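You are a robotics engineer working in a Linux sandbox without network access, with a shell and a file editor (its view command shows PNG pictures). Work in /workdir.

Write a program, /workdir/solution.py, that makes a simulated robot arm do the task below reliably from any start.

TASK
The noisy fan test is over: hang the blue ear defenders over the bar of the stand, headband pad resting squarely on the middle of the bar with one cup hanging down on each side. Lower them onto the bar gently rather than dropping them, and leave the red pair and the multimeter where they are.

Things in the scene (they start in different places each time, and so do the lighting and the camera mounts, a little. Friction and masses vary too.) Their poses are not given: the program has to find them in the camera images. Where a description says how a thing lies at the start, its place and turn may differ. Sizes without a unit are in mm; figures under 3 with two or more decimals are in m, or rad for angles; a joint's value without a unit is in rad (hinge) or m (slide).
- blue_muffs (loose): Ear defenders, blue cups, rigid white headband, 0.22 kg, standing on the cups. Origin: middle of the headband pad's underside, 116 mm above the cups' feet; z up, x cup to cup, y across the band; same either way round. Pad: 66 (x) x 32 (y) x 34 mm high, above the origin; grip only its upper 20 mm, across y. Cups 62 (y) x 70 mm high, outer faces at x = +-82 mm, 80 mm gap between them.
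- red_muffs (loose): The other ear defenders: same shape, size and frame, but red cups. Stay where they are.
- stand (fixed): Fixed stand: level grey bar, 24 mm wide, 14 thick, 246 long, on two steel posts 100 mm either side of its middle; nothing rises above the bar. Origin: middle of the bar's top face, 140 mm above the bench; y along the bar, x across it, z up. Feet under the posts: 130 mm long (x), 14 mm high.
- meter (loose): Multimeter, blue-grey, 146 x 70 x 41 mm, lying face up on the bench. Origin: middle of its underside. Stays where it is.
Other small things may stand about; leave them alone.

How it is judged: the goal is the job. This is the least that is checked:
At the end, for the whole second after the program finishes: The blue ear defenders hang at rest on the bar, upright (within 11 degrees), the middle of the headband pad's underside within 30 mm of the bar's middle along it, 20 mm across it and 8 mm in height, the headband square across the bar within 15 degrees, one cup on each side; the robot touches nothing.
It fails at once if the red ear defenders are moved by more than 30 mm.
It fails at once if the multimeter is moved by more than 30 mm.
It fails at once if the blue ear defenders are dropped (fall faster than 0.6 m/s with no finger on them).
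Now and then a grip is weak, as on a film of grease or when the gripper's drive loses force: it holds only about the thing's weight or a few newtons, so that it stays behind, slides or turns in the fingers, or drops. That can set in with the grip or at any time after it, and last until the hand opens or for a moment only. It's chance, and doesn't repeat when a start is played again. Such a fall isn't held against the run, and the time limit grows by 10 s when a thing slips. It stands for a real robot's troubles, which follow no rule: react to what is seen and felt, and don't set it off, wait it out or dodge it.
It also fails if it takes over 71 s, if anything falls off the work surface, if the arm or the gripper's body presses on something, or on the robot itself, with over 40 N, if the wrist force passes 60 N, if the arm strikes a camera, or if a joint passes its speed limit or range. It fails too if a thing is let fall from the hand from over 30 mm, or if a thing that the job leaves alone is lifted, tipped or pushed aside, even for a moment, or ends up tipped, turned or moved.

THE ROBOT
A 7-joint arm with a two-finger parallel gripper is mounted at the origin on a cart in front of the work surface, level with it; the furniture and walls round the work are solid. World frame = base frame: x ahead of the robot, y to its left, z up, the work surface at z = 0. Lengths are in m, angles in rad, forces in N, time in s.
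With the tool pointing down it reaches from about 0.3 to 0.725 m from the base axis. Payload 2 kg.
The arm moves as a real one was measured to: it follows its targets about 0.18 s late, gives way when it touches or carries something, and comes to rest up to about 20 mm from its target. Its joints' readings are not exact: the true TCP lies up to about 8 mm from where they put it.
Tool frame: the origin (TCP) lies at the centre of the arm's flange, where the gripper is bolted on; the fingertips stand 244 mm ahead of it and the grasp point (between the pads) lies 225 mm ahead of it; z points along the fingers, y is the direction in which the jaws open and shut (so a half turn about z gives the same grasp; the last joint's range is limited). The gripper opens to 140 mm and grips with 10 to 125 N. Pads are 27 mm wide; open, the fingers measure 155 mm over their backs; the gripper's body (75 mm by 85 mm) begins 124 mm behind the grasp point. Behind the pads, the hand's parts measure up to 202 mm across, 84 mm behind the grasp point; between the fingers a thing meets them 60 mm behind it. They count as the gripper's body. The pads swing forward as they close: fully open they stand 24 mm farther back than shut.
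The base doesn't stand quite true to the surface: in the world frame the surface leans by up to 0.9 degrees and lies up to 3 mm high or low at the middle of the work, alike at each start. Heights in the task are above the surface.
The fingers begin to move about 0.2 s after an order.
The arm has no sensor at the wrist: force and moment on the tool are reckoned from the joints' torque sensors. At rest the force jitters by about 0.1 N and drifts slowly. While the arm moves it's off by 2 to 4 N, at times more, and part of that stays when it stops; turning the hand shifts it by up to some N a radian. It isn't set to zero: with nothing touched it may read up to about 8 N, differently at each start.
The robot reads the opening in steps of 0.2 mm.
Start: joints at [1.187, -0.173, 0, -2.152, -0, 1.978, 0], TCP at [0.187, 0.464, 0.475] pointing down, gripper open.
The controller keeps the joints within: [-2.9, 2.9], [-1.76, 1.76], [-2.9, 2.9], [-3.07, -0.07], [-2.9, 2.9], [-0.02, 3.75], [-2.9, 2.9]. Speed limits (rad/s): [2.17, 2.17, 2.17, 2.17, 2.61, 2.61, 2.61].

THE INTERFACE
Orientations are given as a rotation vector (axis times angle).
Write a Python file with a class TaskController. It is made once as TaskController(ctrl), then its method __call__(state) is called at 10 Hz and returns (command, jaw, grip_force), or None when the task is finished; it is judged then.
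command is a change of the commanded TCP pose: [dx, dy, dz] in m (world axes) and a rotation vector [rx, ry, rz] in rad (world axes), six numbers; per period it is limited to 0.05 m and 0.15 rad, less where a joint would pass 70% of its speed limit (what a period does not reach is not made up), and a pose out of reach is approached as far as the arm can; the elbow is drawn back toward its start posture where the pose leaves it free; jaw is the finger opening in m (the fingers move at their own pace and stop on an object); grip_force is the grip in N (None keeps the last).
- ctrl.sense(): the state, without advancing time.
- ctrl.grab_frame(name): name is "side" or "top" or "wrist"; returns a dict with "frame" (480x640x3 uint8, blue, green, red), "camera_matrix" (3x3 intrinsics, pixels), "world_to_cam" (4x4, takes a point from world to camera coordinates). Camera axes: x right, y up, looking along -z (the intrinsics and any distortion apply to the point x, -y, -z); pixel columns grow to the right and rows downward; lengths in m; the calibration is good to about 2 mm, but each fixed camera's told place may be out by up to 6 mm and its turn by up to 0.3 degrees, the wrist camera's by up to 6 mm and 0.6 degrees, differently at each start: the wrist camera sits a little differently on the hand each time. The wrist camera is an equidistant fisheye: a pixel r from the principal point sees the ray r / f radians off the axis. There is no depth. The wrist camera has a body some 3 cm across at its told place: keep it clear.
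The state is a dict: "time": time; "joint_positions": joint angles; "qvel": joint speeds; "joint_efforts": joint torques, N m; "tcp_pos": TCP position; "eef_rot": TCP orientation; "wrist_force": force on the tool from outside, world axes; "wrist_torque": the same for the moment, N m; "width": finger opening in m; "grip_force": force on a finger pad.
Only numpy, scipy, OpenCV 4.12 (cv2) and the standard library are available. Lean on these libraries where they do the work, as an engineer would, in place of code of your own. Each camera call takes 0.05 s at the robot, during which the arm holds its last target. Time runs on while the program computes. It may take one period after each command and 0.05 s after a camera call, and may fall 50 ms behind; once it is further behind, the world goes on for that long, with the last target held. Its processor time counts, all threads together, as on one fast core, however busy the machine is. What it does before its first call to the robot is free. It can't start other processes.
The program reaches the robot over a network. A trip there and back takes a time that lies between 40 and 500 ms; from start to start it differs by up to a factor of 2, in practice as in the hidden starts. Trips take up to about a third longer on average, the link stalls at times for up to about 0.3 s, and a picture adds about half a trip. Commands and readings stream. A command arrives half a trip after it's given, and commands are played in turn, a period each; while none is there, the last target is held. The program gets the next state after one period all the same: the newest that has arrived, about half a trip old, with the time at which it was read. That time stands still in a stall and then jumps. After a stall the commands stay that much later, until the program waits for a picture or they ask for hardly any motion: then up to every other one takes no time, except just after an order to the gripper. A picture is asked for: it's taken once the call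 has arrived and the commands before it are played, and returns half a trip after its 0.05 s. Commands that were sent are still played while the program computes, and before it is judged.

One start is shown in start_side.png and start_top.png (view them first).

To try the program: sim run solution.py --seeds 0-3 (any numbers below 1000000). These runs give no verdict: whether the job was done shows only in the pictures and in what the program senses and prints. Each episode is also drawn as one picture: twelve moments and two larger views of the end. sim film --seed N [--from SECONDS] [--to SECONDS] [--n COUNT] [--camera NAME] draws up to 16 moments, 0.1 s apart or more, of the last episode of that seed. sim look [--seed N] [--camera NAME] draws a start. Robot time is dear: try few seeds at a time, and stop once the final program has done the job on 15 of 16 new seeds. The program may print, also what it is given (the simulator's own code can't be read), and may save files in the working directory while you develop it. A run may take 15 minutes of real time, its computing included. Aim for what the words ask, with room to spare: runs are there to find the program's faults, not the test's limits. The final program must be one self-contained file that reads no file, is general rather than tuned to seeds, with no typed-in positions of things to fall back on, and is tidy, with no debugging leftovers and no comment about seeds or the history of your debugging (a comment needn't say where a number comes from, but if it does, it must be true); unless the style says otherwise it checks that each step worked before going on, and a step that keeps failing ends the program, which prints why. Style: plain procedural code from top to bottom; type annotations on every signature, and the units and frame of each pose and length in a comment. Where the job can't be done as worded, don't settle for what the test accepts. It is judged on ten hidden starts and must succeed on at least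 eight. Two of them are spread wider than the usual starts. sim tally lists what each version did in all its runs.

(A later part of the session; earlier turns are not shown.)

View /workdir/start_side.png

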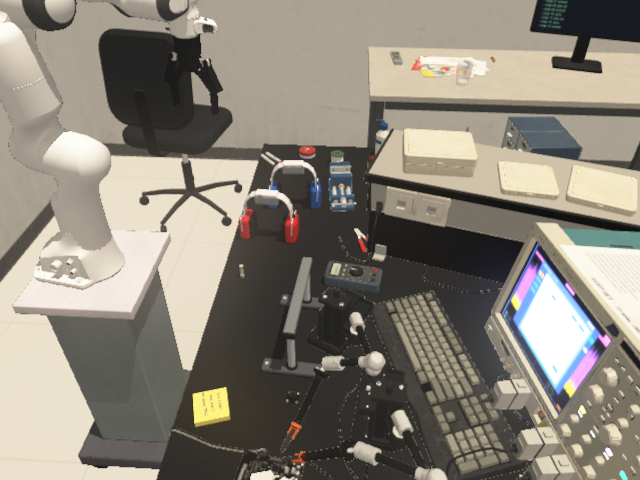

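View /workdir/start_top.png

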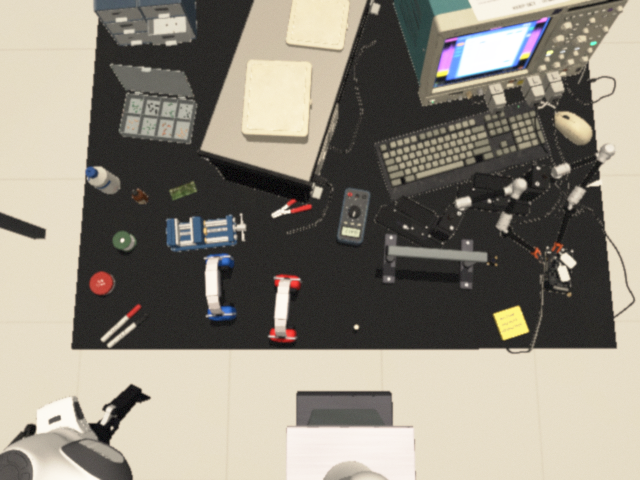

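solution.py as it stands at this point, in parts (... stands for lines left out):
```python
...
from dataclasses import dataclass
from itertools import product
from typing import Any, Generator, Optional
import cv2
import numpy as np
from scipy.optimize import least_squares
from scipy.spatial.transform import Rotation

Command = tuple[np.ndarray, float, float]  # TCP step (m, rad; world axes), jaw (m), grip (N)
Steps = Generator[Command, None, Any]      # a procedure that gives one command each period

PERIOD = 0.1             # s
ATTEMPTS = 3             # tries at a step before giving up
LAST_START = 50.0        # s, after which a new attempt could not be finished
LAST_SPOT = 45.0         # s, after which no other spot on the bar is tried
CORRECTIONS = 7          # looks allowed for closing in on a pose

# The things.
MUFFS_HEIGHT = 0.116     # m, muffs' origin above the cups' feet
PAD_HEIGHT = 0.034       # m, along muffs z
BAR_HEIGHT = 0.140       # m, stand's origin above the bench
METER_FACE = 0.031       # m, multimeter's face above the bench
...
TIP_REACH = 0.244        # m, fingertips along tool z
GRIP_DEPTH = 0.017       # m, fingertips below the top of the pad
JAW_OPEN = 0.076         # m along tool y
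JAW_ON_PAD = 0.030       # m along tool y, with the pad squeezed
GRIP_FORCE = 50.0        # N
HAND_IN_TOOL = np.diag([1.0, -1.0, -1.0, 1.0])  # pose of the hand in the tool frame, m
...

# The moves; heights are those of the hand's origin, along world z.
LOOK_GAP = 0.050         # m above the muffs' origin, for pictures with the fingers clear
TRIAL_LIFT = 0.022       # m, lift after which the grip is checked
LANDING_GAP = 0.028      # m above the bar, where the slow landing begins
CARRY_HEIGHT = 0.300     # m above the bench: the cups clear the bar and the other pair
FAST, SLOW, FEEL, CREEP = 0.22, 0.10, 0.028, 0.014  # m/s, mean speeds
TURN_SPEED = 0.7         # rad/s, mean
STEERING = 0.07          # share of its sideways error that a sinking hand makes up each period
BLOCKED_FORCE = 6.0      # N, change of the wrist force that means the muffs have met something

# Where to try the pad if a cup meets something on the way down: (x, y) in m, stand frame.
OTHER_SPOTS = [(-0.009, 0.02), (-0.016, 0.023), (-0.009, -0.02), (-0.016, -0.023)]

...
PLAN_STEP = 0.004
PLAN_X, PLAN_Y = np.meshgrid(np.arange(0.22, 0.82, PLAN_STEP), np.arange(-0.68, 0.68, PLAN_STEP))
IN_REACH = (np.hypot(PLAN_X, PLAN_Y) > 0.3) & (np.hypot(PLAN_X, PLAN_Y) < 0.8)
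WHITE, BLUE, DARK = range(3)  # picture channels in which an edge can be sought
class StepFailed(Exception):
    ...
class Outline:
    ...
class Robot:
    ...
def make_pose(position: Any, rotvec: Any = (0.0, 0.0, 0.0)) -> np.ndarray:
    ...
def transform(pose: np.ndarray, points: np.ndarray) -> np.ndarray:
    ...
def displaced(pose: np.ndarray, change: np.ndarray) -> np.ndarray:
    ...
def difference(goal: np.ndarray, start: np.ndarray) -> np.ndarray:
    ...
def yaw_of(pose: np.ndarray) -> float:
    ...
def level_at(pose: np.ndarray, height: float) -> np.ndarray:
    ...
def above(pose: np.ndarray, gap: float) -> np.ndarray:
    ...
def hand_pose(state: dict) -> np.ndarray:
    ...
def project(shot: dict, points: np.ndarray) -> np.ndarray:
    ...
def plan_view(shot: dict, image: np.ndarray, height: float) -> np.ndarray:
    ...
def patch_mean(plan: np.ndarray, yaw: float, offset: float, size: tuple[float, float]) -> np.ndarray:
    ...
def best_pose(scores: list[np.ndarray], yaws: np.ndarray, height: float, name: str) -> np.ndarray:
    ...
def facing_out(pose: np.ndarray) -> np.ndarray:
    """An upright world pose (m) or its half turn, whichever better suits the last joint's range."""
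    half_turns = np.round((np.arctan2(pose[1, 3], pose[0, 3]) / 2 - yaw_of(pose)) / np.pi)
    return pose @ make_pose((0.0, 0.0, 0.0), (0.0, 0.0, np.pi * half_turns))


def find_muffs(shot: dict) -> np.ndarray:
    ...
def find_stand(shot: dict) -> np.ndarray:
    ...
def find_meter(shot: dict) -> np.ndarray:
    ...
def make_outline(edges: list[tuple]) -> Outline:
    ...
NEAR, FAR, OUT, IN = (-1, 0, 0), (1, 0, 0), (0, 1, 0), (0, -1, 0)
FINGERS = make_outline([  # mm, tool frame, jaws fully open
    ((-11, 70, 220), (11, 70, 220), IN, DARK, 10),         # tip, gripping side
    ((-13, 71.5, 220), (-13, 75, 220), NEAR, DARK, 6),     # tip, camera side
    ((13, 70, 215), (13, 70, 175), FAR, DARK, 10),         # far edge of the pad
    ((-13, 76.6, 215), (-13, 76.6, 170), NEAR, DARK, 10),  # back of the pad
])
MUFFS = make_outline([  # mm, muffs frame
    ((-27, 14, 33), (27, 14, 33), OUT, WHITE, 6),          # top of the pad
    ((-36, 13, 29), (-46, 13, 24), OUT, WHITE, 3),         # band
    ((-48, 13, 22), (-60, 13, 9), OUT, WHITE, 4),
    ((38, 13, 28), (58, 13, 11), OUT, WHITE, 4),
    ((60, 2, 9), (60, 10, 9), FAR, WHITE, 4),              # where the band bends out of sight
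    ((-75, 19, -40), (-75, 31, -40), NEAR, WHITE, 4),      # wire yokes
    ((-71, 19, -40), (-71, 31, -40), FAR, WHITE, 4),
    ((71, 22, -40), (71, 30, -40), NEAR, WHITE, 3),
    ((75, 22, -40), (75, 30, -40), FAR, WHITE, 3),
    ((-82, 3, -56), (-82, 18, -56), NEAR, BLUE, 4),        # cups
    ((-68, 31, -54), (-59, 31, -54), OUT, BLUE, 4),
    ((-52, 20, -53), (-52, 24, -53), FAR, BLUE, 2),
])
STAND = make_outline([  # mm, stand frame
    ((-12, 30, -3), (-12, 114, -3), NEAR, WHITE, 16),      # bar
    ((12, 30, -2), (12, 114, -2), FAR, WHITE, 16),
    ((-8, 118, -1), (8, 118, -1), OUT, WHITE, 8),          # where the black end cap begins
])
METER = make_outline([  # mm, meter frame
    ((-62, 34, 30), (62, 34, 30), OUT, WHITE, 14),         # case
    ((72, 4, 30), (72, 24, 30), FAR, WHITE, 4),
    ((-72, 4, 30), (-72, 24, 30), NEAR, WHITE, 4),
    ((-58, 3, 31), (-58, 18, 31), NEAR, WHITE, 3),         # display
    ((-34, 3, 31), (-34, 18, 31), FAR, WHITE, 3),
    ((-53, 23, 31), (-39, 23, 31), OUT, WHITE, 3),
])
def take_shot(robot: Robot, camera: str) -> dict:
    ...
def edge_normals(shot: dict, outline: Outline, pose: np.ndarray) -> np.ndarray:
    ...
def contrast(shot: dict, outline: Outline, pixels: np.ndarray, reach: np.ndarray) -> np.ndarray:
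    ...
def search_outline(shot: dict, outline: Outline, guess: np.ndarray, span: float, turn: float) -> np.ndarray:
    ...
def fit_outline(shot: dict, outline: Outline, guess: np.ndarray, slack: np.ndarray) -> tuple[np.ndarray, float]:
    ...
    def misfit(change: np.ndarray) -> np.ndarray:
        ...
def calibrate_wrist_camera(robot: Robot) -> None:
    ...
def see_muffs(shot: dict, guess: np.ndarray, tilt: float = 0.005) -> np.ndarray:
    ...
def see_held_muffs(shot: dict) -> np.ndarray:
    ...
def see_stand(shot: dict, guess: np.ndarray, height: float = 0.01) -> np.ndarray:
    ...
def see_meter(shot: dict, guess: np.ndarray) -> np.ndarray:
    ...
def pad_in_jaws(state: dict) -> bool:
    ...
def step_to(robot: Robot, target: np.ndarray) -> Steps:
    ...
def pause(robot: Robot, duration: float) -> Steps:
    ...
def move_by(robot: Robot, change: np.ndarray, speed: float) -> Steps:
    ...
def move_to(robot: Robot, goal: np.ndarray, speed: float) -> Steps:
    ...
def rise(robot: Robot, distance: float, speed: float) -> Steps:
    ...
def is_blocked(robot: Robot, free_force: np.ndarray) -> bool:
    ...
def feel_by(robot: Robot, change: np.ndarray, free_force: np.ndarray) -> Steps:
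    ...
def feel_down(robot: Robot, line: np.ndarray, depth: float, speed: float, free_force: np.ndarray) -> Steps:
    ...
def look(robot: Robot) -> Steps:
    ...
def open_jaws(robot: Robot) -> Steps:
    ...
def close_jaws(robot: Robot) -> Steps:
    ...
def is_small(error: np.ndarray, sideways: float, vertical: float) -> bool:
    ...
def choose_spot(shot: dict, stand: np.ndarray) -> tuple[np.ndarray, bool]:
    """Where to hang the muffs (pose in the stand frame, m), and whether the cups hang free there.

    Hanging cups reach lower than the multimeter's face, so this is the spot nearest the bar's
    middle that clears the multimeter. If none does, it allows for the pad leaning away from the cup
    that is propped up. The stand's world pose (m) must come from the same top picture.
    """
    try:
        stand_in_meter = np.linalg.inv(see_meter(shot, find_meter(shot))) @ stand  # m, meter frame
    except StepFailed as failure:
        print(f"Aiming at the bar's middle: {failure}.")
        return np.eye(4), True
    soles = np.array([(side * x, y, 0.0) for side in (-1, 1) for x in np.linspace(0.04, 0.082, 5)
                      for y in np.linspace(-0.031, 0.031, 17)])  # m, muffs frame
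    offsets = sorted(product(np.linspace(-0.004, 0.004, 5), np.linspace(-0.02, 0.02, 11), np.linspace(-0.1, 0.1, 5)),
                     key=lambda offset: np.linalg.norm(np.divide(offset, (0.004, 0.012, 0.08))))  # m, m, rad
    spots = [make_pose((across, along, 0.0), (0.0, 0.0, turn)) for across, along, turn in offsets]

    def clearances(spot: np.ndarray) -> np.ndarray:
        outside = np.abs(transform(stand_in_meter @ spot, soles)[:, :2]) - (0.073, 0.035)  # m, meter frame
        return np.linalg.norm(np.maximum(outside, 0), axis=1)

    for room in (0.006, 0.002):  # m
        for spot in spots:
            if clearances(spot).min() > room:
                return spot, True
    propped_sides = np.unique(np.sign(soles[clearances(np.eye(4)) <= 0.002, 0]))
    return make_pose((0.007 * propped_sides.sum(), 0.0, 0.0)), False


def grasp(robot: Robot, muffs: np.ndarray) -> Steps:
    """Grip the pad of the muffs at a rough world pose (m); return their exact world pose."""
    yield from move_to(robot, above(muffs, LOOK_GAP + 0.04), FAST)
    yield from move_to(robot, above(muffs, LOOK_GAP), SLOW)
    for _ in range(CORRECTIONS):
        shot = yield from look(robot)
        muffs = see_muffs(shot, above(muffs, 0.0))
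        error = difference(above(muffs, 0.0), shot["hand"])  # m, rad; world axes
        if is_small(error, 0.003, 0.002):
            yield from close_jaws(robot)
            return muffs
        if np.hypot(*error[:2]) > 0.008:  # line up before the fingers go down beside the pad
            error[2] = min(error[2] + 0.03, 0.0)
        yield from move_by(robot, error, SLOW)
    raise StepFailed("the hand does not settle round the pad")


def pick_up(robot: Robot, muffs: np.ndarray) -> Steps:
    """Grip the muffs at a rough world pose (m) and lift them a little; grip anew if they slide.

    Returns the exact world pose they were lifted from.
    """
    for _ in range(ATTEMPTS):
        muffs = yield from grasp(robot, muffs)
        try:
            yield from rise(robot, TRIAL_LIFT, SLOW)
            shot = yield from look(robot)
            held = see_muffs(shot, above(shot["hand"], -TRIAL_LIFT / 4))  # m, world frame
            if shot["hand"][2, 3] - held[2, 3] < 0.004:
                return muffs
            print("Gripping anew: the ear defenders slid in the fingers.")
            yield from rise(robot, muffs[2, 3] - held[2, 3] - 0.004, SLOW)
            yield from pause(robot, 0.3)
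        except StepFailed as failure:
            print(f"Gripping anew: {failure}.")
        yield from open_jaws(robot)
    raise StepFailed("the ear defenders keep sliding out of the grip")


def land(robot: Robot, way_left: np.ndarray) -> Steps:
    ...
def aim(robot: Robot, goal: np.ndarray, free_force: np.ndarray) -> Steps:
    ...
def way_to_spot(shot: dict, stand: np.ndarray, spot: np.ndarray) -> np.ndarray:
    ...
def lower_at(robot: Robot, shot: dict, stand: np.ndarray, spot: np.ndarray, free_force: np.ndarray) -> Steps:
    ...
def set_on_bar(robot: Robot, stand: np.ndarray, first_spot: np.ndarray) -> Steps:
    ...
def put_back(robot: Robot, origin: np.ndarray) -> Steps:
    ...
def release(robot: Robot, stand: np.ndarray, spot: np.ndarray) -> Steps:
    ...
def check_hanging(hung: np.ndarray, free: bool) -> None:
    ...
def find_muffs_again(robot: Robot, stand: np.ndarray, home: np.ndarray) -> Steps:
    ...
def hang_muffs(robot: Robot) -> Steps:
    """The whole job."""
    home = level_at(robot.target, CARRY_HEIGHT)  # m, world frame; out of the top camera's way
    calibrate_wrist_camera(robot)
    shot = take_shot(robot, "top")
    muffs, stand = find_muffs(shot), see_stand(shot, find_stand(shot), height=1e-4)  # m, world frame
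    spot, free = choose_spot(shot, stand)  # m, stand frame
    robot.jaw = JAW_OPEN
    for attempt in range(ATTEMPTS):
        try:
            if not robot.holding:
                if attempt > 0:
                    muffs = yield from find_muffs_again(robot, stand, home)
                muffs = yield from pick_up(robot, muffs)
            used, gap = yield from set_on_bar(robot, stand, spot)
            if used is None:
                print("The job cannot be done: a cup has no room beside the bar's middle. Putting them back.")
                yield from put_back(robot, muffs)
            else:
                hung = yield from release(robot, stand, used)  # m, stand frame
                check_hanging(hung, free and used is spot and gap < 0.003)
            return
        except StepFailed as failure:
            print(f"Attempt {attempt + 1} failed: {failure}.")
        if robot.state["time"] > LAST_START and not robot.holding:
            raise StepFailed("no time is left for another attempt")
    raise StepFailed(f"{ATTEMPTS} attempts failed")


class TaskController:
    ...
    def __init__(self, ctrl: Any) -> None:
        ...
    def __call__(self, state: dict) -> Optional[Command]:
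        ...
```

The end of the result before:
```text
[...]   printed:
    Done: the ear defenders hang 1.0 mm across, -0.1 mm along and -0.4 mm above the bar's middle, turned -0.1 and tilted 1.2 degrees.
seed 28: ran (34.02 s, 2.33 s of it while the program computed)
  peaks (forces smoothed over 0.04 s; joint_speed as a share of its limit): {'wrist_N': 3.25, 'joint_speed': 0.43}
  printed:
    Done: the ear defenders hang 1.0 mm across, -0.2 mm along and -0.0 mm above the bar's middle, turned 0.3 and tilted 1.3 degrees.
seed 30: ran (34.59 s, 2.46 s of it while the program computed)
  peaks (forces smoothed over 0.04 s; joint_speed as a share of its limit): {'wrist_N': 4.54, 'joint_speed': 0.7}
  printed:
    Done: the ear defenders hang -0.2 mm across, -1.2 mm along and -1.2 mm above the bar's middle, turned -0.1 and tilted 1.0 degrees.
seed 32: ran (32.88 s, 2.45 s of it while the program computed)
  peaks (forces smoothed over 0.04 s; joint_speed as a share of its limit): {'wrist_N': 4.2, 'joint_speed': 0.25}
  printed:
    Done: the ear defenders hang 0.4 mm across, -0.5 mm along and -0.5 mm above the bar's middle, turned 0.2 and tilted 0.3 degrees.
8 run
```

```bash
cd /workdir; cat > scan.py <<'E'
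from solution import *
import pickle,glob,sys
for f in ([f'd/s{s}.pkl' for s in sys.argv[1:]] or sorted(glob.glob('d/s*.pkl'))):
    L,F,FIT=pickle.load(open(f,'rb'))
    v=np.abs([l['qvel'] for l in L])/[2.17,2.17,2.17,2.17,2.61,2.61,2.61];i,j=np.unravel_index(v.argmax(),v.shape)
    q=np.array([l['joint_positions'] for l in L])
    h=[l for l in L if l['jaw']==0 and l['width']<.03][3:]
    z=[(np.linalg.inv(r[5])@r[2])[2,3]*1e3 for r in FIT if r[1]=='MUFFS' and h[0]['time']<F[r[0]]['t']<h[-1]['time']]
    print(f,f"v {v.max():.2f} j{j+1} t{L[i]['time']:.1f} q7 {abs(q[:,6]).max():.2f} ming {min(l['grip_force'] for l in h):.0f} dz {z[-1]-z[0]:.1f}")
E
python3 scan.py
for k in 1 2 3; do cat solution.py devtail.py > inj$k.py; cat >> inj$k.py <<E
_T2=TaskController
class TaskController(_T2):
    n=0;done=False;high=False
    def __call__(s,st):
        r=super().__call__(st)
        if r is None: return r
        d,j,f=r;z=s.robot.target[2,3]
        if $k==1 and not s.done:
            if j==0: j=.035;s.n=1
            elif s.n: s.done=True
        if s.robot.holding and z>.28: s.high=True
        if $k==2 and s.robot.holding and (z>.142 or s.n) and s.n<4: s.n+=1;j=.045;d=d*0;s.robot.target=s.prev
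        if $k==3 and s.high and z<.152 and s.n<4: s.n+=1;j=.045
        s.prev=s.robot.target
        return d,j,f
E
sim run inj$k.py --seeds 2 | grep -v -e STAND -e LOG -e 'w 140'| cut -c1-150; done
```

```text
d/s1.pkl v 0.43 j7 t3.8 q7 1.12 ming 49 dz 0.1
d/s11.pkl v 0.38 j7 t4.6 q7 1.25 ming 49 dz 0.0
d/s12.pkl v 0.51 j7 t15.1 q7 1.25 ming 49 dz -0.7
d/s13.pkl v 0.37 j7 t15.2 q7 1.07 ming 49 dz -0.2
d/s14.pkl v 0.37 j7 t5.0 q7 1.31 ming 49 dz 0.4
d/s15.pkl v 0.46 j7 t16.1 q7 1.30 ming 49 dz -0.6
d/s16.pkl v 0.23 j4 t16.7 q7 0.17 ming 49 dz 0.3
d/s17.pkl v 0.25 j1 t4.6 q7 0.32 ming 49 dz 0.2
d/s18.pkl v 0.41 j7 t59.3 q7 0.95 ming 49 dz 0.2
d/s19.pkl v 0.37 j7 t15.8 q7 1.19 ming 49 dz -0.1
d/s2.pkl v 0.32 j7 t3.8 q7 0.90 ming 49 dz 0.4
d/s20.pkl v 0.24 j6 t13.8 q7 0.29 ming 49 dz 0.0
d/s21.pkl v 0.24 j6 t12.0 q7 0.19 ming 49 dz -6.5
d/s22.pkl v 0.66 j7 t16.2 q7 1.47 ming 49 dz 0.3
d/s23.pkl v 0.40 j7 t4.4 q7 0.86 ming 49 dz -0.1
d/s24.pkl v 0.49 j7 t17.1 q7 1.48 ming 49 dz 0.1
d/s25.pkl v 0.23 j6 t12.5 q7 0.29 ming 49 dz 0.0
d/s26.pkl v 0.32 j7 t3.9 q7 0.94 ming 49 dz -0.6
d/s27.pkl v 0.62 j7 t19.0 q7 1.58 ming 49 dz 0.1
d/s28.pkl v 0.42 j7 t4.0 q7 0.97 ming 49 dz 0.3
d/s29.pkl v 0.26 j4 t16.0 q7 0.48 ming 49 dz 0.1
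d/s3.pkl v 0.35 j7 t3.7 q7 0.90 ming 49 dz -2.5
d/s30.pkl v 0.70 j7 t16.8 q7 1.39 ming 49 dz 0.6
d/s31.pkl v 0.55 j7 t16.2 q7 1.19 ming 49 dz -0.2
d/s32.pkl v 0.25 j6 t13.5 q7 0.36 ming 49 dz -0.1
d/s4.pkl v 0.36 j7 t4.2 q7 1.13 ming 49 dz -0.2
d/s5.pkl v 0.68 j7 t17.5 q7 1.32 ming 49 dz 0.1
d/s6.pkl v 0.70 j7 t18.5 q7 1.30 ming 49 dz 0.2
d/s7.pkl v 0.53 j7 t4.4 q7 1.25 ming 49 dz 0.2
d/s8.pkl v 0.25 j6 t13.9 q7 0.32 ming 49 dz 0.3
d/s9.pkl v 0.37 j7 t15.0 q7 0.54 ming 49 dz 0.1
seed 2: ran (43.85 s, 2.49 s of it while the program computed)
  peaks (forces smoothed over 0.04 s; joint_speed as a share of its limit): {'wrist_N': 4.07, 'joint_speed': 0.29}
  printed:
      7.2 MUFFS w [488.6 334.1 117.5] inhand [  4.5   2.6 -45.5] [2.6 0.5 0.3] sh 0.98 F [-2.9 -2.5 -2.9] w 76.0 g 0
      9.2 MUFFS w [488.1 334.3 118.3] inhand [-0.1 -0.1  1.3] [1.3 0.7 1.4] sh 0.98 F [-1.6 -3.4 -3.4] w 76.0 g 0
      12.2 MUFFS w [489.2 336.4 117.9] inhand [ -0.7  -2.5 -16.8] [-1.2  0.7  1.4] sh 0.92 F [-1.5 -3.3 -5.1] w 34.9 g 0
    Gripping anew: the ear defenders slid in the fingers.
      16.5 MUFFS w [488.8 334.1 117.8] inhand [  6.9   0.8 -47.8] [ 1.7 -0.5  1. ] sh 0.97 F [-2.8 -0.5 -1.4] w 76.0 g 0
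      18.7 MUFFS w [488.2 334.2 118. ] inhand [-0.9  0.   0.6] [1.2 0.4 0.1] sh 0.97 F [-2.1 -1.5 -1.6] w 76.0 g 0
      21.9 MUFFS w [491.2 336.5 130.7] inhand [-0.6  0.2  0. ] [0.7 1.  0.1] sh 0.89 F [-2.1 -0.8 -7. ] w 28.9 g 49
      26.5 MUFFS w [479.5 -93.2 295.5] inhand [-1.1  0.3  0.4] [0.8 0.2 0.1] sh 0.92 F [-1.9 -2.2 -6.3] w 28.9 g 49
      33.5 MUFFS w [ 484.5 -103.9  160.2] inhand [-1.1  0.3  0.1] [0.7 0.3 0.1] sh 0.91 F [-3.1 -1.6 -4.3] w 28.9 g 49
      38.9 MUFFS w [ 484.4 -102.7  134.2] inhand [-1.   0.3 -0. ] [0.8 0.3 0.1] sh 0.83 F [-4.2 -1.6 -1.1] w 28.9 g 49
      42.2 MUFFS w [ 484.3 -103.7  133. ] inhand [-10.4  -0.4 -58.2] [1.1 1.8 0.1] sh 0.97 F [-2.1 -2.  -5.3] w 76.0 g 0
    Done: the ear defenders hang 0.5 mm across, -0.2 mm along and -0.7 mm above the bar's middle, turned -0.2 and tilted 0.5 degrees.
seed 2 drawn, picture: /workdir/pics/film_46_2.png
1 run
seed 2: ran (45.52 s, 2.46 s of it while the program computed)
  peaks (forces smoothed over 0.04 s; joint_speed as a share of its limit): {'wrist_N': 3.85, 'joint_speed': 0.29}
  printed:
      7.0 MUFFS w [488.6 334.1 117.5] inhand [  4.5   2.6 -45.6] [2.5 0.5 0.3] sh 0.98 F [-2.1 -2.6 -3.1] w 76.0 g 0
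      9.1 MUFFS w [488.  334.3 118.2] inhand [-0.2 -0.   1.1] [1.3 0.6 1.4] sh 0.97 F [-1.2 -2.7 -3.1] w 76.0 g 0
      12.0 MUFFS w [495.5 339.7 117.7] inhand [  3.9   1.2 -16. ] [-0.3  0.8  4.1] sh 0.93 F [-1.7 -3.2 -4.5] w 25.4 g 48
    Gripping anew: the ear defenders slid in the fingers.
      16.4 MUFFS w [495.1 339.8 118. ] inhand [ 11.2   8.1 -47.3] [ 1.6 -0.6  2.3] sh 0.99 F [-3.2 -0.7 -2.4] w 76.0 g 0
      18.4 MUFFS w [494.9 339.5 118.1] inhand [  0.4   0.3 -30.9] [0.9 0.3 0. ] sh 0.96 F [-2.7 -1.4 -2.6] w 76.0 g 0
      20.4 MUFFS w [494.7 339.7 118.1] inhand [-0.9 -0.2  0.3] [1.2 0.4 0.1] sh 0.97 F [-2.6 -1.7 -3.3] w 76.0 g 0
      23.4 MUFFS w [498.  342.2 129.6] inhand [-0.6  0.1 -0.3] [0.5 0.8 0.1] sh 0.89 F [-2.5 -2.2 -6.6] w 28.9 g 49
      28.1 MUFFS w [478.6 -93.3 295.8] inhand [-1.1  0.2 -0. ] [0.5 0.1 0.1] sh 0.92 F [-2.4 -1.4 -6. ] w 28.9 g 49
      35.2 MUFFS w [ 484.4 -103.5  161.5] inhand [-1.1  0.2 -0. ] [0.5 0.1 0.1] sh 0.93 F [-1.9 -2.4 -5.9] w 28.9 g 49
      40.5 MUFFS w [ 484.3 -102.7  134.1] inhand [-1.1  0.2 -0.2] [0.5 0.3 0.1] sh 0.83 F [-2.7 -1.9 -0.8] w 28.9 g 49
      43.8 MUFFS w [ 484.2 -103.6  133.4] inhand [-10.3  -0.7 -58.4] [0.6 1.9 0. ] sh 0.89 F [-2.8 -2.2 -4.7] w 76.0 g 0
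    Done: the ear defenders hang 0.4 mm across, -0.1 mm along and -0.4 mm above the bar's middle, turned -0.2 and tilted 0.3 degrees.
seed 2 drawn, picture: /workdir/pics/film_47_2.png
1 run
seed 2: ran (62.8 s, 2.96 s of it while the program computed)
  peaks (forces smoothed over 0.04 s; joint_speed as a share of its limit): {'wrist_N': 7.05, 'joint_speed': 0.29}
  printed:
      7.1 MUFFS w [488.6 334.1 117.6] inhand [  4.5   2.6 -45.5] [2.5 0.5 0.3] sh 0.98 F [-2.8 -2.6 -2.9] w 76.0 g 0
      9.2 MUFFS w [488.  334.3 118.3] inhand [-0.2 -0.1  1.2] [1.3 0.6 1.4] sh 0.97 F [-1.  -3.1 -3.6] w 76.0 g 0
      12.3 MUFFS w [490.1 338.4 131.4] inhand [0.5 0.1 0.6] [0.4 0.6 1. ] sh 0.89 F [-1.  -3.1 -7. ] w 28.9 g 49
      16.8 MUFFS w [480.4 -93.6 295.8] inhand [0.2 0.2 0.6] [0.4 0.2 0.9] sh 0.88 F [-1.7 -1.2 -5.7] w 28.9 g 49
      24.0 MUFFS w [ 484.4 -103.8  160.7] inhand [0.1 0.1 0.7] [0.4 0.1 0.9] sh 0.88 F [-2.9 -2.  -3.6] w 28.9 g 49
    Attempt 1 failed: the ear defenders slipped out of the fingers.
      37.2 MUFFS w [ 484.3 -102.7  133.5] inhand [  2.    0.5 -55.5] [ 1.2 -0.6 -2.4] sh 0.98 F [-2.2 -2.6 -2.8] w 76.0 g 0
      39.4 MUFFS w [ 484.5 -102.1  133.9] inhand [0.3 0.3 1. ] [ 0.6  0.3 -0.5] sh 0.96 F [-2.  -0.3 -2.5] w 76.0 g 0
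      42.6 MUFFS w [ 488.5 -103.   145.2] inhand [0.7 0.1 0.4] [ 0.5  0.9 -0.1] sh 0.90 F [-3.4 -0.6 -6.5] w 28.9 g 49
      45.5 MUFFS w [483.2 -97.3 289.9] inhand [0.3 0.1 0.3] [ 0.5  0.2 -0.1] sh 0.83 F [-2.9 -1.8 -5.4] w 28.9 g 49
      52.0 MUFFS w [ 484.4 -103.5  167.3] inhand [0.2 0.1 0.3] [ 0.5  0.2 -0.1] sh 0.82 F [-0.9 -0.6 -4.7] w 28.9 g 49
      57.8 MUFFS w [ 484.  -102.8  134.3] inhand [0.1 0.1 0.6] [ 0.6  0.3 -0.1] sh 0.90 F [-4.1 -1.1 -1. ] w 28.9 g 49
      61.1 MUFFS w [ 483.9 -103.8  133.6] inhand [ -9.3  -0.6 -57.9] [ 0.9  2.  -0.3] sh 0.94 F [-2.8 -2.6 -3.9] w 76.0 g 0
    Done: the ear defenders hang 0.2 mm across, -0.4 mm along and -0.3 mm above the bar's middle, turned -0.1 and tilted 0.5 degrees.
seed 2 drawn, picture: /workdir/pics/film_48_2.png
1 run
```

```bash
cd /workdir; cat > ed8.py <<'E'
exec(open('edlib.py').read())
rep("TURN_SPEED = 0.7 ","TURN_SPEED = 0.55")
rep("pose[0, 3]) / 2 - yaw_of","pose[0, 3]) / 4 - yaw_of")
rep('whichever better suits the last joint\'s range.','whichever points ahead and a little outward.')
rep("LAST_START = 50.0","LAST_START = 42.0")
rep("def grasp(",'''def survey(robot: Robot) -> tuple[np.ndarray, np.ndarray, np.ndarray, bool]:
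    """Check the wrist camera; return the muffs' and stand's world poses (m) and choose_spot's answer."""
    for _ in range(ATTEMPTS):
        try:
            calibrate_wrist_camera(robot)
            shot = take_shot(robot, "top")
            stand = see_stand(shot, find_stand(shot), height=1e-4)  # m, world frame
            return find_muffs(shot), stand, *choose_spot(shot, stand)
        except StepFailed as failure:
            print(f"Survey failed: {failure}.")
    raise StepFailed("the scene is not recognised")


def grasp(''')
between("    calibrate_wrist_camera(robot)\n    shot = take_shot","        except StepFailed as failure:\n            print(f\"Attempt",'''    muffs, stand, spot, free = survey(robot)     # m; world, world and stand frame
    robot.jaw = JAW_OPEN
    lost = False
    for attempt in range(ATTEMPTS):
        try:
            if not robot.holding:
                if lost:
                    muffs = yield from find_muffs_again(robot, stand, home)
                lost = True  # until they are seen at rest again
                muffs = yield from pick_up(robot, muffs)
            used, gap = yield from set_on_bar(robot, stand, spot)  # m; stand frame, world z
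            if used is None:
                print("The job cannot be done: a cup has no room beside the bar's middle. Putting them back.")
                yield from put_back(robot, muffs)
                return
            hung = yield from release(robot, stand, used)  # m, stand frame
            muffs, lost = stand @ hung, False
            check_hanging(hung, free and used is spot and gap < 0.003)
            return
''')
open('solution.py','w').write(s)
E
python3 ed8.py; awk 'length>120' solution.py; sed -n '1,100p;330,760p' solution.py
```

```text
"""Hang the blue ear defenders ("muffs") over the middle of the stand's bar.

The top camera finds the muffs and the stand roughly. The wrist camera, first checked against the
fingertips, then measures both relative to the hand, so that calibration errors cancel.

Units: m, rad, s, N; px in pictures. A pose is a 4x4 matrix from a thing's frame to the world frame
(x ahead of the robot, y to its left, z up from the bench) unless its comment names another frame.
  tool frame:  origin at the flange, z along the fingers, y the way the jaws move
  hand frame:  the tool frame turned z up, with its origin where that of well held muffs lies
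  muffs frame: origin mid underside of the pad, z up, x cup to cup (the wrist camera is at -x)
  stand frame: origin mid top face of the bar, z up, y along the bar
  meter frame: origin mid underside of the multimeter, z up, x from the display to the dial
"""
from dataclasses import dataclass
from itertools import product
from typing import Any, Generator, Optional

import cv2
import numpy as np
from scipy.optimize import least_squares
from scipy.spatial.transform import Rotation

Command = tuple[np.ndarray, float, float]  # TCP step (m, rad; world axes), jaw (m), grip (N)
Steps = Generator[Command, None, Any]      # a procedure that gives one command each period

PERIOD = 0.1             # s
ATTEMPTS = 3             # tries at a step before giving up
LAST_START = 42.0        # s, after which a new attempt could not be finished
LAST_SPOT = 45.0         # s, after which no other spot on the bar is tried
CORRECTIONS = 7          # looks allowed for closing in on a pose

# The things.
MUFFS_HEIGHT = 0.116     # m, muffs' origin above the cups' feet
PAD_HEIGHT = 0.034       # m, along muffs z
BAR_HEIGHT = 0.140       # m, stand's origin above the bench
METER_FACE = 0.031       # m, multimeter's face above the bench

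# The grip.
TIP_REACH = 0.244        # m, fingertips along tool z
GRIP_DEPTH = 0.017       # m, fingertips below the top of the pad
JAW_OPEN = 0.076         # m along tool y
JAW_ON_PAD = 0.030       # m along tool y, with the pad squeezed
GRIP_FORCE = 50.0        # N
HAND_IN_TOOL = np.diag([1.0, -1.0, -1.0, 1.0])  # pose of the hand in the tool frame, m
HAND_IN_TOOL[2, 3] = TIP_REACH + PAD_HEIGHT - GRIP_DEPTH

# The moves; heights are those of the hand's origin, along world z.
LOOK_GAP = 0.050         # m above the muffs' origin, for pictures with the fingers clear
TRIAL_LIFT = 0.022       # m, lift after which the grip is checked
LANDING_GAP = 0.028      # m above the bar, where the slow landing begins
CARRY_HEIGHT = 0.300     # m above the bench: the cups clear the bar and the other pair
FAST, SLOW, FEEL, CREEP = 0.22, 0.10, 0.028, 0.014  # m/s, mean speeds
TURN_SPEED = 0.55        # rad/s, mean
STEERING = 0.07          # share of its sideways error that a sinking hand makes up each period
BLOCKED_FORCE = 6.0      # N, change of the wrist force that means the muffs have met something

# Where to try the pad if a cup meets something on the way down: (x, y) in m, stand frame.
OTHER_SPOTS = [(-0.009, 0.02), (-0.016, 0.023), (-0.009, -0.02), (-0.016, -0.023)]

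# The plan of the work area that the top camera's picture is redrawn on: world x and y, m.
PLAN_STEP = 0.004
PLAN_X, PLAN_Y = np.meshgrid(np.arange(0.22, 0.82, PLAN_STEP), np.arange(-0.68, 0.68, PLAN_STEP))
IN_REACH = (np.hypot(PLAN_X, PLAN_Y) > 0.3) & (np.hypot(PLAN_X, PLAN_Y) < 0.8)

WHITE, BLUE, DARK = range(3)  # picture channels in which an edge can be sought


class StepFailed(Exception):
    """A step did not work; the message says why."""


@dataclass
class Outline:
    """Points on a thing's edges as they are seen from above."""
    points: np.ndarray    # n x 3, m, the thing's frame
    tangents: np.ndarray  # n x 3 unit vectors along the edge, the thing's frame
    outward: np.ndarray   # n x 3 unit vectors pointing off the thing, the thing's frame
    channels: np.ndarray  # n, the channel in which the thing is brighter than what lies behind


@dataclass
class Robot:
    """What is known of the robot and what it has been told."""
    ctrl: Any
    state: dict
    target: np.ndarray          # commanded hand pose, m, world frame
    jaw: float                  # commanded opening, m
    hand_in_camera: np.ndarray  # pose of the hand in the wrist camera's frame as told, m
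    mount_error: np.ndarray     # pose at which the wrist camera sees the hand, m, hand frame
    lead: np.ndarray            # how far the target lies off the hand over the bar; m, rad; world axes
    holding: bool = False


# ---------------------------------------------------------------- poses

def make_pose(position: Any, rotvec: Any = (0.0, 0.0, 0.0)) -> np.ndarray:
    """Pose from a position (m) and a rotation vector (rad), both in the parent frame."""
    pose = np.eye(4)
    pose[:3, :3] = Rotation.from_rotvec(rotvec).as_matrix()
    pose[:3, 3] = position
    """
    def misfit(change: np.ndarray) -> np.ndarray:
        shown = project(shot, transform(displaced(guess, change * slack), outline.points))
        return np.r_[np.sum((shown - edges) * normals, axis=1)[seen], change]  # px, then shares of slack

    change = np.zeros(6)
    for reach in (6.0, 4.0, 2.5):  # px
        pose = displaced(guess, change * slack)
        pixels, normals = project(shot, transform(pose, outline.points)), edge_normals(shot, outline, pose)
        offsets = np.arange(-reach, reach + 0.01, 0.125)  # px along the normals
        profiles = contrast(shot, outline, pixels + offsets[:, None, None] * normals, normals)
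        edges = pixels + offsets[profiles.argmax(axis=0), None] * normals
        seen = profiles.max(axis=0) > 10
        fit = least_squares(misfit, change, loss="cauchy", f_scale=reach / 4, max_nfev=15)
        change = fit.x
    return displaced(guess, change * slack), float(np.sum(np.abs(fit.fun[:-6]) < 1.5) / len(seen))


def calibrate_wrist_camera(robot: Robot) -> None:
    """Learn how the camera really sits from where it sees the open fingers. The arm must be at rest."""
    shot = take_shot(robot, "wrist")
    hand = hand_pose(robot.state)  # m, world frame
    tool = search_outline(shot, FINGERS, hand @ np.linalg.inv(HAND_IN_TOOL), 0.012, 0.0)  # m, world frame
    tool, share = fit_outline(shot, FINGERS, tool, np.array([0.005, 0.005, 0.005, 1e-4, 1e-4, 0.01]))
    if share < 0.5:
        raise StepFailed("the wrist camera does not see the fingertips")
    robot.hand_in_camera = shot["world_to_cam"] @ hand
    robot.mount_error = np.linalg.inv(hand) @ tool @ HAND_IN_TOOL


def see_muffs(shot: dict, guess: np.ndarray, tilt: float = 0.005) -> np.ndarray:
    """World pose (m) of the muffs near a guessed one, which may be tilted wrongly by tilt (rad)."""
    pose = search_outline(shot, MUFFS, guess, 0.027, 0.16)
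    pose, share = fit_outline(shot, MUFFS, pose, np.array([0.01, 0.01, 0.015, tilt, tilt, 0.1]))
    if share < 0.5:
        raise StepFailed("the ear defenders are not seen where they should be")
    return pose


def see_held_muffs(shot: dict) -> np.ndarray:
    """World pose (m) of the muffs in the hand, where they may have slid or swung about the pads."""
    pivot = make_pose((0.0, 0.0, PAD_HEIGHT - GRIP_DEPTH / 2))  # m, hand frame
    best, best_share = shot["hand"], 0.0
    for swing in (0.0, 0.12, -0.12, 0.24, -0.24, 0.36, -0.36):  # rad about hand y
        guess = shot["hand"] @ pivot @ make_pose((0.0, 0.0, -0.003), (0.0, swing, 0.0)) @ np.linalg.inv(pivot)
        pose, share = fit_outline(shot, MUFFS, search_outline(shot, MUFFS, guess, 0.018, 0.0),
                                  np.array([0.01, 0.01, 0.015, 0.005, 0.005, 0.1]))
        if share > best_share:
            best, best_share = pose, share
        if share > 0.75:
            break
    if best_share < 0.5:
        raise StepFailed("the ear defenders are not seen in the hand")
    return best


def see_stand(shot: dict, guess: np.ndarray, height: float = 0.01) -> np.ndarray:
    """World pose (m) of the stand near a guessed one, which may be out by height (m, world z)."""
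    pose = search_outline(shot, STAND, above(guess, 0.0), 0.027, 0.1)
    pose, share = fit_outline(shot, STAND, pose, np.array([0.01, 0.01, height, 0.003, 0.003, 0.1]))
    if share < 0.35:
        raise StepFailed("the bar is not seen where it should be")
    return pose


def see_meter(shot: dict, guess: np.ndarray) -> np.ndarray:
    """World pose (m) of the multimeter near a guessed one."""
    pose = search_outline(shot, METER, guess, 0.012, 0.16)
    pose, share = fit_outline(shot, METER, pose, np.array([0.01, 0.01, 1e-4, 1e-4, 1e-4, 0.1]))
    if share < 0.5:
        raise StepFailed("the multimeter is not seen where it should be")
    return pose


# ---------------------------------------------------------------- arm and gripper

def pad_in_jaws(state: dict) -> bool:
    """Whether the jaws have stopped at the width of the pad (to within 6 mm)."""
    return abs(state["width"] - JAW_ON_PAD) < 0.006


def step_to(robot: Robot, target: np.ndarray) -> Steps:
    """Command a hand pose (m, world frame) for one period, and watch the grip."""
    tool_in_hand = np.linalg.inv(HAND_IN_TOOL)
    change = difference(target @ tool_in_hand, robot.target @ tool_in_hand)
    robot.target = target
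    yield change, robot.jaw, GRIP_FORCE
    if robot.holding and not pad_in_jaws(robot.state):
        robot.holding = False
        raise StepFailed("the ear defenders slipped out of the fingers")


def pause(robot: Robot, duration: float) -> Steps:
    """Hold the target for a duration (s)."""
    for _ in range(round(duration / PERIOD)):
        yield from step_to(robot, robot.target)


def move_by(robot: Robot, change: np.ndarray, speed: float) -> Steps:
    """Shift (m) and turn (rad) the hand in world axes, with least jerk, at a mean speed (m/s)."""
    start, distance = robot.target, np.linalg.norm(change[:3])
    duration = max(distance / speed, 2.8 * np.sqrt(distance), np.linalg.norm(change[3:]) / TURN_SPEED, 0.2)
    for share in np.linspace(0, 1, int(np.ceil(duration / PERIOD)) + 1)[1:]:
        yield from step_to(robot, displaced(start, change * share**3 * (10 - 15 * share + 6 * share**2)))


def move_to(robot: Robot, goal: np.ndarray, speed: float) -> Steps:
    """Send the hand straight to a world pose (m) at a mean speed (m/s); it stops a little off."""
    yield from move_by(robot, difference(goal, robot.target), speed)


def rise(robot: Robot, distance: float, speed: float) -> Steps:
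    """Move the hand by a distance (m, along world z) at a mean speed (m/s)."""
    yield from move_by(robot, np.array([0, 0, distance, 0, 0, 0]), speed)


def is_blocked(robot: Robot, free_force: np.ndarray) -> bool:
    """Whether the wrist force is well away from its reading in free air (N, world axes)."""
    return bool(np.linalg.norm(robot.state["wrist_force"] - free_force) > BLOCKED_FORCE)


def feel_by(robot: Robot, change: np.ndarray, free_force: np.ndarray) -> Steps:
    """Slowly shift (m) and turn (rad) the hand in world axes; stop as soon as it is blocked."""
    start = robot.target
    duration = max(np.linalg.norm(change[:3]) / FEEL, 3 * np.linalg.norm(change[3:]) / TURN_SPEED, PERIOD)
    for share in np.linspace(0, 1, int(np.ceil(duration / PERIOD)) + 1)[1:]:
        yield from step_to(robot, displaced(start, change * share))
        if is_blocked(robot, free_force):
            return


def feel_down(robot: Robot, line: np.ndarray, depth: float, speed: float, free_force: np.ndarray) -> Steps:
    """Sink by depth (m, world z) at speed (m/s), steering for the vertical through a world pose (m).

    Stops as soon as the hand is blocked; free_force is as in is_blocked.
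    """
    steps = int(np.ceil(depth / speed / PERIOD))
    limit = np.array([0.005, 0.005, 0.0, 0.02, 0.02, 0.02])  # m, rad; world axes; most error steered against
    under_way = hand_pose(robot.state)[2, 3] - 0.004  # m, world z, by which the joints' friction has turned
    for _ in range(steps):
        hand = hand_pose(robot.state)  # m, world frame
        change = STEERING * (hand[2, 3] < under_way) * np.clip(difference(line, hand), -limit, limit)
        yield from step_to(robot, displaced(robot.target, change - (0, 0, depth / steps, 0, 0, 0)))
        if is_blocked(robot, free_force):
            return


def look(robot: Robot) -> Steps:
    """Let the arm come to rest; return a wrist picture with "hand", the hand's world pose (m)."""
    yield from pause(robot, 0.5)
    shot = take_shot(robot, "wrist")
    shot["hand"] = np.linalg.inv(shot["world_to_cam"]) @ robot.hand_in_camera
    shot["world_to_cam"] = robot.hand_in_camera @ robot.mount_error @ np.linalg.inv(shot["hand"])
    return shot


def open_jaws(robot: Robot) -> Steps:
    """Let go, and wait until the jaws are open."""
    robot.holding, robot.jaw = False, JAW_OPEN
    for _ in range(30):
        yield from pause(robot, PERIOD)
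        if robot.state["width"] > JAW_OPEN - 0.005:
            return
    raise StepFailed("the jaws do not open")


def close_jaws(robot: Robot) -> Steps:
    """Close the jaws, and wait until they rest on the pad."""
    robot.jaw, since = 0.0, None
    for _ in range(30):
        yield from pause(robot, PERIOD)
        since = (since or robot.state["time"]) if pad_in_jaws(robot.state) else None
        if since and robot.state["time"] > since + 0.15:
            robot.holding = True
            return
    raise StepFailed("the jaws did not close on the pad")


# ---------------------------------------------------------------- the job

def is_small(error: np.ndarray, sideways: float, vertical: float) -> bool:
    """Whether a shift and turn (m, rad; world axes) is within the limits (m) and 2 degrees."""
    return np.hypot(*error[:2]) < sideways and abs(error[2]) < vertical and np.linalg.norm(error[3:]) < 0.035


def choose_spot(shot: dict, stand: np.ndarray) -> tuple[np.ndarray, bool]:
    """Where to hang the muffs (pose in the stand frame, m), and whether the cups hang free there.

    Hanging cups reach lower than the multimeter's face, so this is the spot nearest the bar's
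    middle that clears the multimeter. If none does, it allows for the pad leaning away from the cup
    that is propped up. The stand's world pose (m) must come from the same top picture.
    """
    try:
        stand_in_meter = np.linalg.inv(see_meter(shot, find_meter(shot))) @ stand  # m, meter frame
    except StepFailed as failure:
        print(f"Aiming at the bar's middle: {failure}.")
        return np.eye(4), True
    soles = np.array([(side * x, y, 0.0) for side in (-1, 1) for x in np.linspace(0.04, 0.082, 5)
                      for y in np.linspace(-0.031, 0.031, 17)])  # m, muffs frame
    offsets = sorted(product(np.linspace(-0.004, 0.004, 5), np.linspace(-0.02, 0.02, 11), np.linspace(-0.1, 0.1, 5)),
                     key=lambda offset: np.linalg.norm(np.divide(offset, (0.004, 0.012, 0.08))))  # m, m, rad
    spots = [make_pose((across, along, 0.0), (0.0, 0.0, turn)) for across, along, turn in offsets]

    def clearances(spot: np.ndarray) -> np.ndarray:
        outside = np.abs(transform(stand_in_meter @ spot, soles)[:, :2]) - (0.073, 0.035)  # m, meter frame
        return np.linalg.norm(np.maximum(outside, 0), axis=1)

    for room in (0.006, 0.002):  # m
        for spot in spots:
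            if clearances(spot).min() > room:
                return spot, True
    propped_sides = np.unique(np.sign(soles[clearances(np.eye(4)) <= 0.002, 0]))
    return make_pose((0.007 * propped_sides.sum(), 0.0, 0.0)), False


def survey(robot: Robot) -> tuple[np.ndarray, np.ndarray, np.ndarray, bool]:
    """Check the wrist camera; return the muffs' and stand's world poses (m) and choose_spot's answer."""
    for _ in range(ATTEMPTS):
        try:
            calibrate_wrist_camera(robot)
            shot = take_shot(robot, "top")
            stand = see_stand(shot, find_stand(shot), height=1e-4)  # m, world frame
            return find_muffs(shot), stand, *choose_spot(shot, stand)
        except StepFailed as failure:
            print(f"Survey failed: {failure}.")
    raise StepFailed("the scene is not recognised")


def grasp(robot: Robot, muffs: np.ndarray) -> Steps:
    """Grip the pad of the muffs at a rough world pose (m); return their exact world pose."""
    yield from move_to(robot, above(muffs, LOOK_GAP + 0.04), FAST)
    yield from move_to(robot, above(muffs, LOOK_GAP), SLOW)
    for _ in range(CORRECTIONS):
        shot = yield from look(robot)
        muffs = see_muffs(shot, above(muffs, 0.0))
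        error = difference(above(muffs, 0.0), shot["hand"])  # m, rad; world axes
        if is_small(error, 0.003, 0.002):
            yield from close_jaws(robot)
            return muffs
        if np.hypot(*error[:2]) > 0.008:  # line up before the fingers go down beside the pad
            error[2] = min(error[2] + 0.03, 0.0)
        yield from move_by(robot, error, SLOW)
    raise StepFailed("the hand does not settle round the pad")


def pick_up(robot: Robot, muffs: np.ndarray) -> Steps:
    """Grip the muffs at a rough world pose (m) and lift them a little; grip anew if they slide.

    Returns the exact world pose they were lifted from.
    """
    for _ in range(ATTEMPTS):
        muffs = yield from grasp(robot, muffs)
        try:
            yield from rise(robot, TRIAL_LIFT, SLOW)
            shot = yield from look(robot)
            held = see_muffs(shot, above(shot["hand"], -TRIAL_LIFT / 4))  # m, world frame
            if shot["hand"][2, 3] - held[2, 3] < 0.004:
                return muffs
            print("Gripping anew: the ear defenders slid in the fingers.")
            yield from rise(robot, muffs[2, 3] - held[2, 3] - 0.004, SLOW)
            yield from pause(robot, 0.3)
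        except StepFailed as failure:
            print(f"Gripping anew: {failure}.")
        yield from open_jaws(robot)
    raise StepFailed("the ear defenders keep sliding out of the grip")


def land(robot: Robot, way_left: np.ndarray) -> Steps:
    """Creep down the way left (m, rad; world axes), and on until the muffs are felt to rest.

    Returns the last wrist picture.
    """
    free_force = robot.state["wrist_force"]  # N, world axes
    hand = hand_pose(robot.state)            # m, world frame
    goal = displaced(hand, way_left)         # m, world frame
    yield from feel_down(robot, goal, 0.003 - way_left[2], CREEP, free_force)
    for _ in range(CORRECTIONS):
        shot = yield from look(robot)
        support = robot.state["wrist_force"][2] - free_force[2]  # N, world z
        if support > 5.0 or (support > 1.0 and hand[2, 3] - shot["hand"][2, 3] < 0.001):
            return shot
        hand = shot["hand"]
        depth = 0.003 + np.clip(hand[2, 3] - goal[2, 3], 0.0, 0.005)  # m, world z
        yield from feel_down(robot, goal, depth, CREEP, robot.state["wrist_force"])
    raise StepFailed("nothing is felt under the ear defenders")


def aim(robot: Robot, goal: np.ndarray, free_force: np.ndarray) -> Steps:
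    """Move sideways so that the hand will sink through a world pose (m); stop if it is blocked."""
    change = difference(displaced(goal, robot.lead), robot.target)  # m, rad; world axes
    yield from feel_by(robot, change * (1, 1, 0, 1, 1, 1), free_force)


def way_to_spot(shot: dict, stand: np.ndarray, spot: np.ndarray) -> np.ndarray:
    """The way (m, rad; world axes) from the held muffs to a spot (m, stand frame) of the stand (world pose, m)."""
    return difference(above(see_stand(shot, stand) @ spot, 0.0), see_held_muffs(shot))


def lower_at(robot: Robot, shot: dict, stand: np.ndarray, spot: np.ndarray, free_force: np.ndarray) -> Steps:
    """Lower the muffs onto a spot (m, stand frame) of the stand (world pose, m), given a fresh shot.

    Returns the gap (m, world z) that is left under the pad when something stops them.
    """
    way_left = way_to_spot(shot, stand, spot)  # m, rad; world axes
    goal = displaced(shot["hand"], way_left)   # m, world frame
    depth = -way_left[2] - LANDING_GAP         # m, world z
    from_high = depth > 0.015
    yield from aim(robot, goal, free_force)
    if from_high:
        yield from feel_down(robot, goal, depth, FEEL, free_force)
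    shot = yield from look(robot)
    way_left = way_to_spot(shot, stand, spot)
    if is_blocked(robot, free_force):
        return -way_left[2]
    if from_high:
        robot.lead = difference(robot.target, shot["hand"])
        yield from aim(robot, displaced(shot["hand"], way_left), free_force)
    shot = yield from land(robot, way_left)
    return -way_to_spot(shot, stand, spot)[2]


def set_on_bar(robot: Robot, stand: np.ndarray, first_spot: np.ndarray) -> Steps:
    """Carry the muffs to the stand (world pose, m) and set them on it, at first_spot if they fit.

    Returns the spot used (m, stand frame), or None if all are blocked, and the gap as in lower_at.
    """
    yield from rise(robot, CARRY_HEIGHT - robot.target[2, 3], FAST)
    yield from move_to(robot, level_at(stand @ first_spot, CARRY_HEIGHT), FAST)
    shot = yield from look(robot)
    stand = see_stand(shot, stand)
    free_force = robot.state["wrist_force"]  # N, world axes
    robot.lead = difference(robot.target, shot["hand"])
    for spot in [first_spot] + [make_pose((across, along, 0.0)) for across, along in OTHER_SPOTS]:
        gap = yield from lower_at(robot, shot, stand, spot, free_force)
        if gap < 0.009:
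            return spot, gap
        print(f"Backing off: a cup has met something with the pad {1000 * gap:.0f} mm above the bar.")
        yield from move_to(robot, displaced(hand_pose(robot.state), robot.lead + (0, 0, 0.028, 0, 0, 0)), SLOW)
        if robot.state["time"] > LAST_SPOT:
            break
        shot = yield from look(robot)
    return None, gap


def put_back(robot: Robot, origin: np.ndarray) -> Steps:
    """Set the muffs down at the world pose (m) they were lifted from."""
    yield from rise(robot, CARRY_HEIGHT - robot.target[2, 3], SLOW)
    yield from move_to(robot, level_at(origin, CARRY_HEIGHT), FAST)
    yield from move_to(robot, above(origin, LANDING_GAP), FAST)
    shot = yield from look(robot)
    yield from land(robot, difference(origin, see_held_muffs(shot)))
    yield from open_jaws(robot)
    yield from rise(robot, LOOK_GAP, SLOW)


def release(robot: Robot, stand: np.ndarray, spot: np.ndarray) -> Steps:
    """Let go at a spot (m, stand frame) of the stand (world pose, m) and back off.

    Returns the pose at which the muffs are then seen (m, stand frame).
    """
    yield from open_jaws(robot)
    yield from rise(robot, LOOK_GAP + 0.015, SLOW)
    shot = yield from look(robot)
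    stand = see_stand(shot, stand)
    return np.linalg.inv(stand) @ see_muffs(shot, stand @ spot, tilt=0.1)


def check_hanging(hung: np.ndarray, free: bool) -> None:
    """Report the muffs' pose (m, stand frame); reject a bad one if they had room to hang free."""
    across, along, height = 1000 * hung[:3, 3]  # mm, stand frame
    turn, tilt = np.degrees([yaw_of(hung), np.arccos(min(hung[2, 2], 1.0))])
    report = (f"{across:.1f} mm across, {along:.1f} mm along and {height:.1f} mm above the bar's middle, "
              f"turned {turn:.1f} and tilted {tilt:.1f} degrees")
    if not free:
        print(f"Not as asked: something is in the way of a cup. The ear defenders rest {report}.")
    elif abs(across) > 12 or abs(along) > 25 or abs(height) > 6 or abs(turn) > 10 or tilt > 8:
        raise StepFailed(f"the ear defenders hang badly, {report}")
    else:
        print(f"Done: the ear defenders hang {report}.")


def find_muffs_again(robot: Robot, stand: np.ndarray, home: np.ndarray) -> Steps:
    """Withdraw to home and return the muffs' rough pose, on the bench or the stand; world poses, m."""
    yield from open_jaws(robot)
    yield from move_to(robot, level_at(robot.target, CARRY_HEIGHT), FAST)
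    yield from move_to(robot, home, FAST)
    muffs = find_muffs(take_shot(robot, "top"))
    across, along, _ = np.abs(transform(np.linalg.inv(stand), muffs[:3, 3]))  # m, stand frame
    return level_at(muffs, BAR_HEIGHT) if across < 0.045 and along < 0.125 else muffs


def hang_muffs(robot: Robot) -> Steps:
    """The whole job."""
    home = level_at(robot.target, CARRY_HEIGHT)  # m, world frame; out of the top camera's way
    muffs, stand, spot, free = survey(robot)     # m; world, world and stand frame
    robot.jaw = JAW_OPEN
    lost = False
    for attempt in range(ATTEMPTS):
        try:
            if not robot.holding:
                if lost:
                    muffs = yield from find_muffs_again(robot, stand, home)
                lost = True  # until they are seen at rest again
                muffs = yield from pick_up(robot, muffs)
            used, gap = yield from set_on_bar(robot, stand, spot)  # m; stand frame, world z
            if used is None:
                print("The job cannot be done: a cup has no room beside the bar's middle. Putting them back.")
                yield from put_back(robot, muffs)
                return
            hung = yield from release(robot, stand, used)  # m, stand frame
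            muffs, lost = stand @ hung, False
            check_hanging(hung, free and used is spot and gap < 0.003)
            return
        except StepFailed as failure:
            print(f"Attempt {attempt + 1} failed: {failure}.")
        if robot.state["time"] > LAST_START and not robot.holding:
            raise StepFailed("no time is left for another attempt")
    raise StepFailed(f"{ATTEMPTS} attempts failed")


class TaskController:
    """Plays the job's commands, one each period."""

    def __init__(self, ctrl: Any) -> None:
        state = ctrl.sense()
        self.robot = Robot(ctrl, state, hand_pose(state), state["width"], np.eye(4), np.eye(4), np.zeros(6))
        self.steps = hang_muffs(self.robot)

    def __call__(self, state: dict) -> Optional[Command]:
        self.robot.state = state
        try:
```

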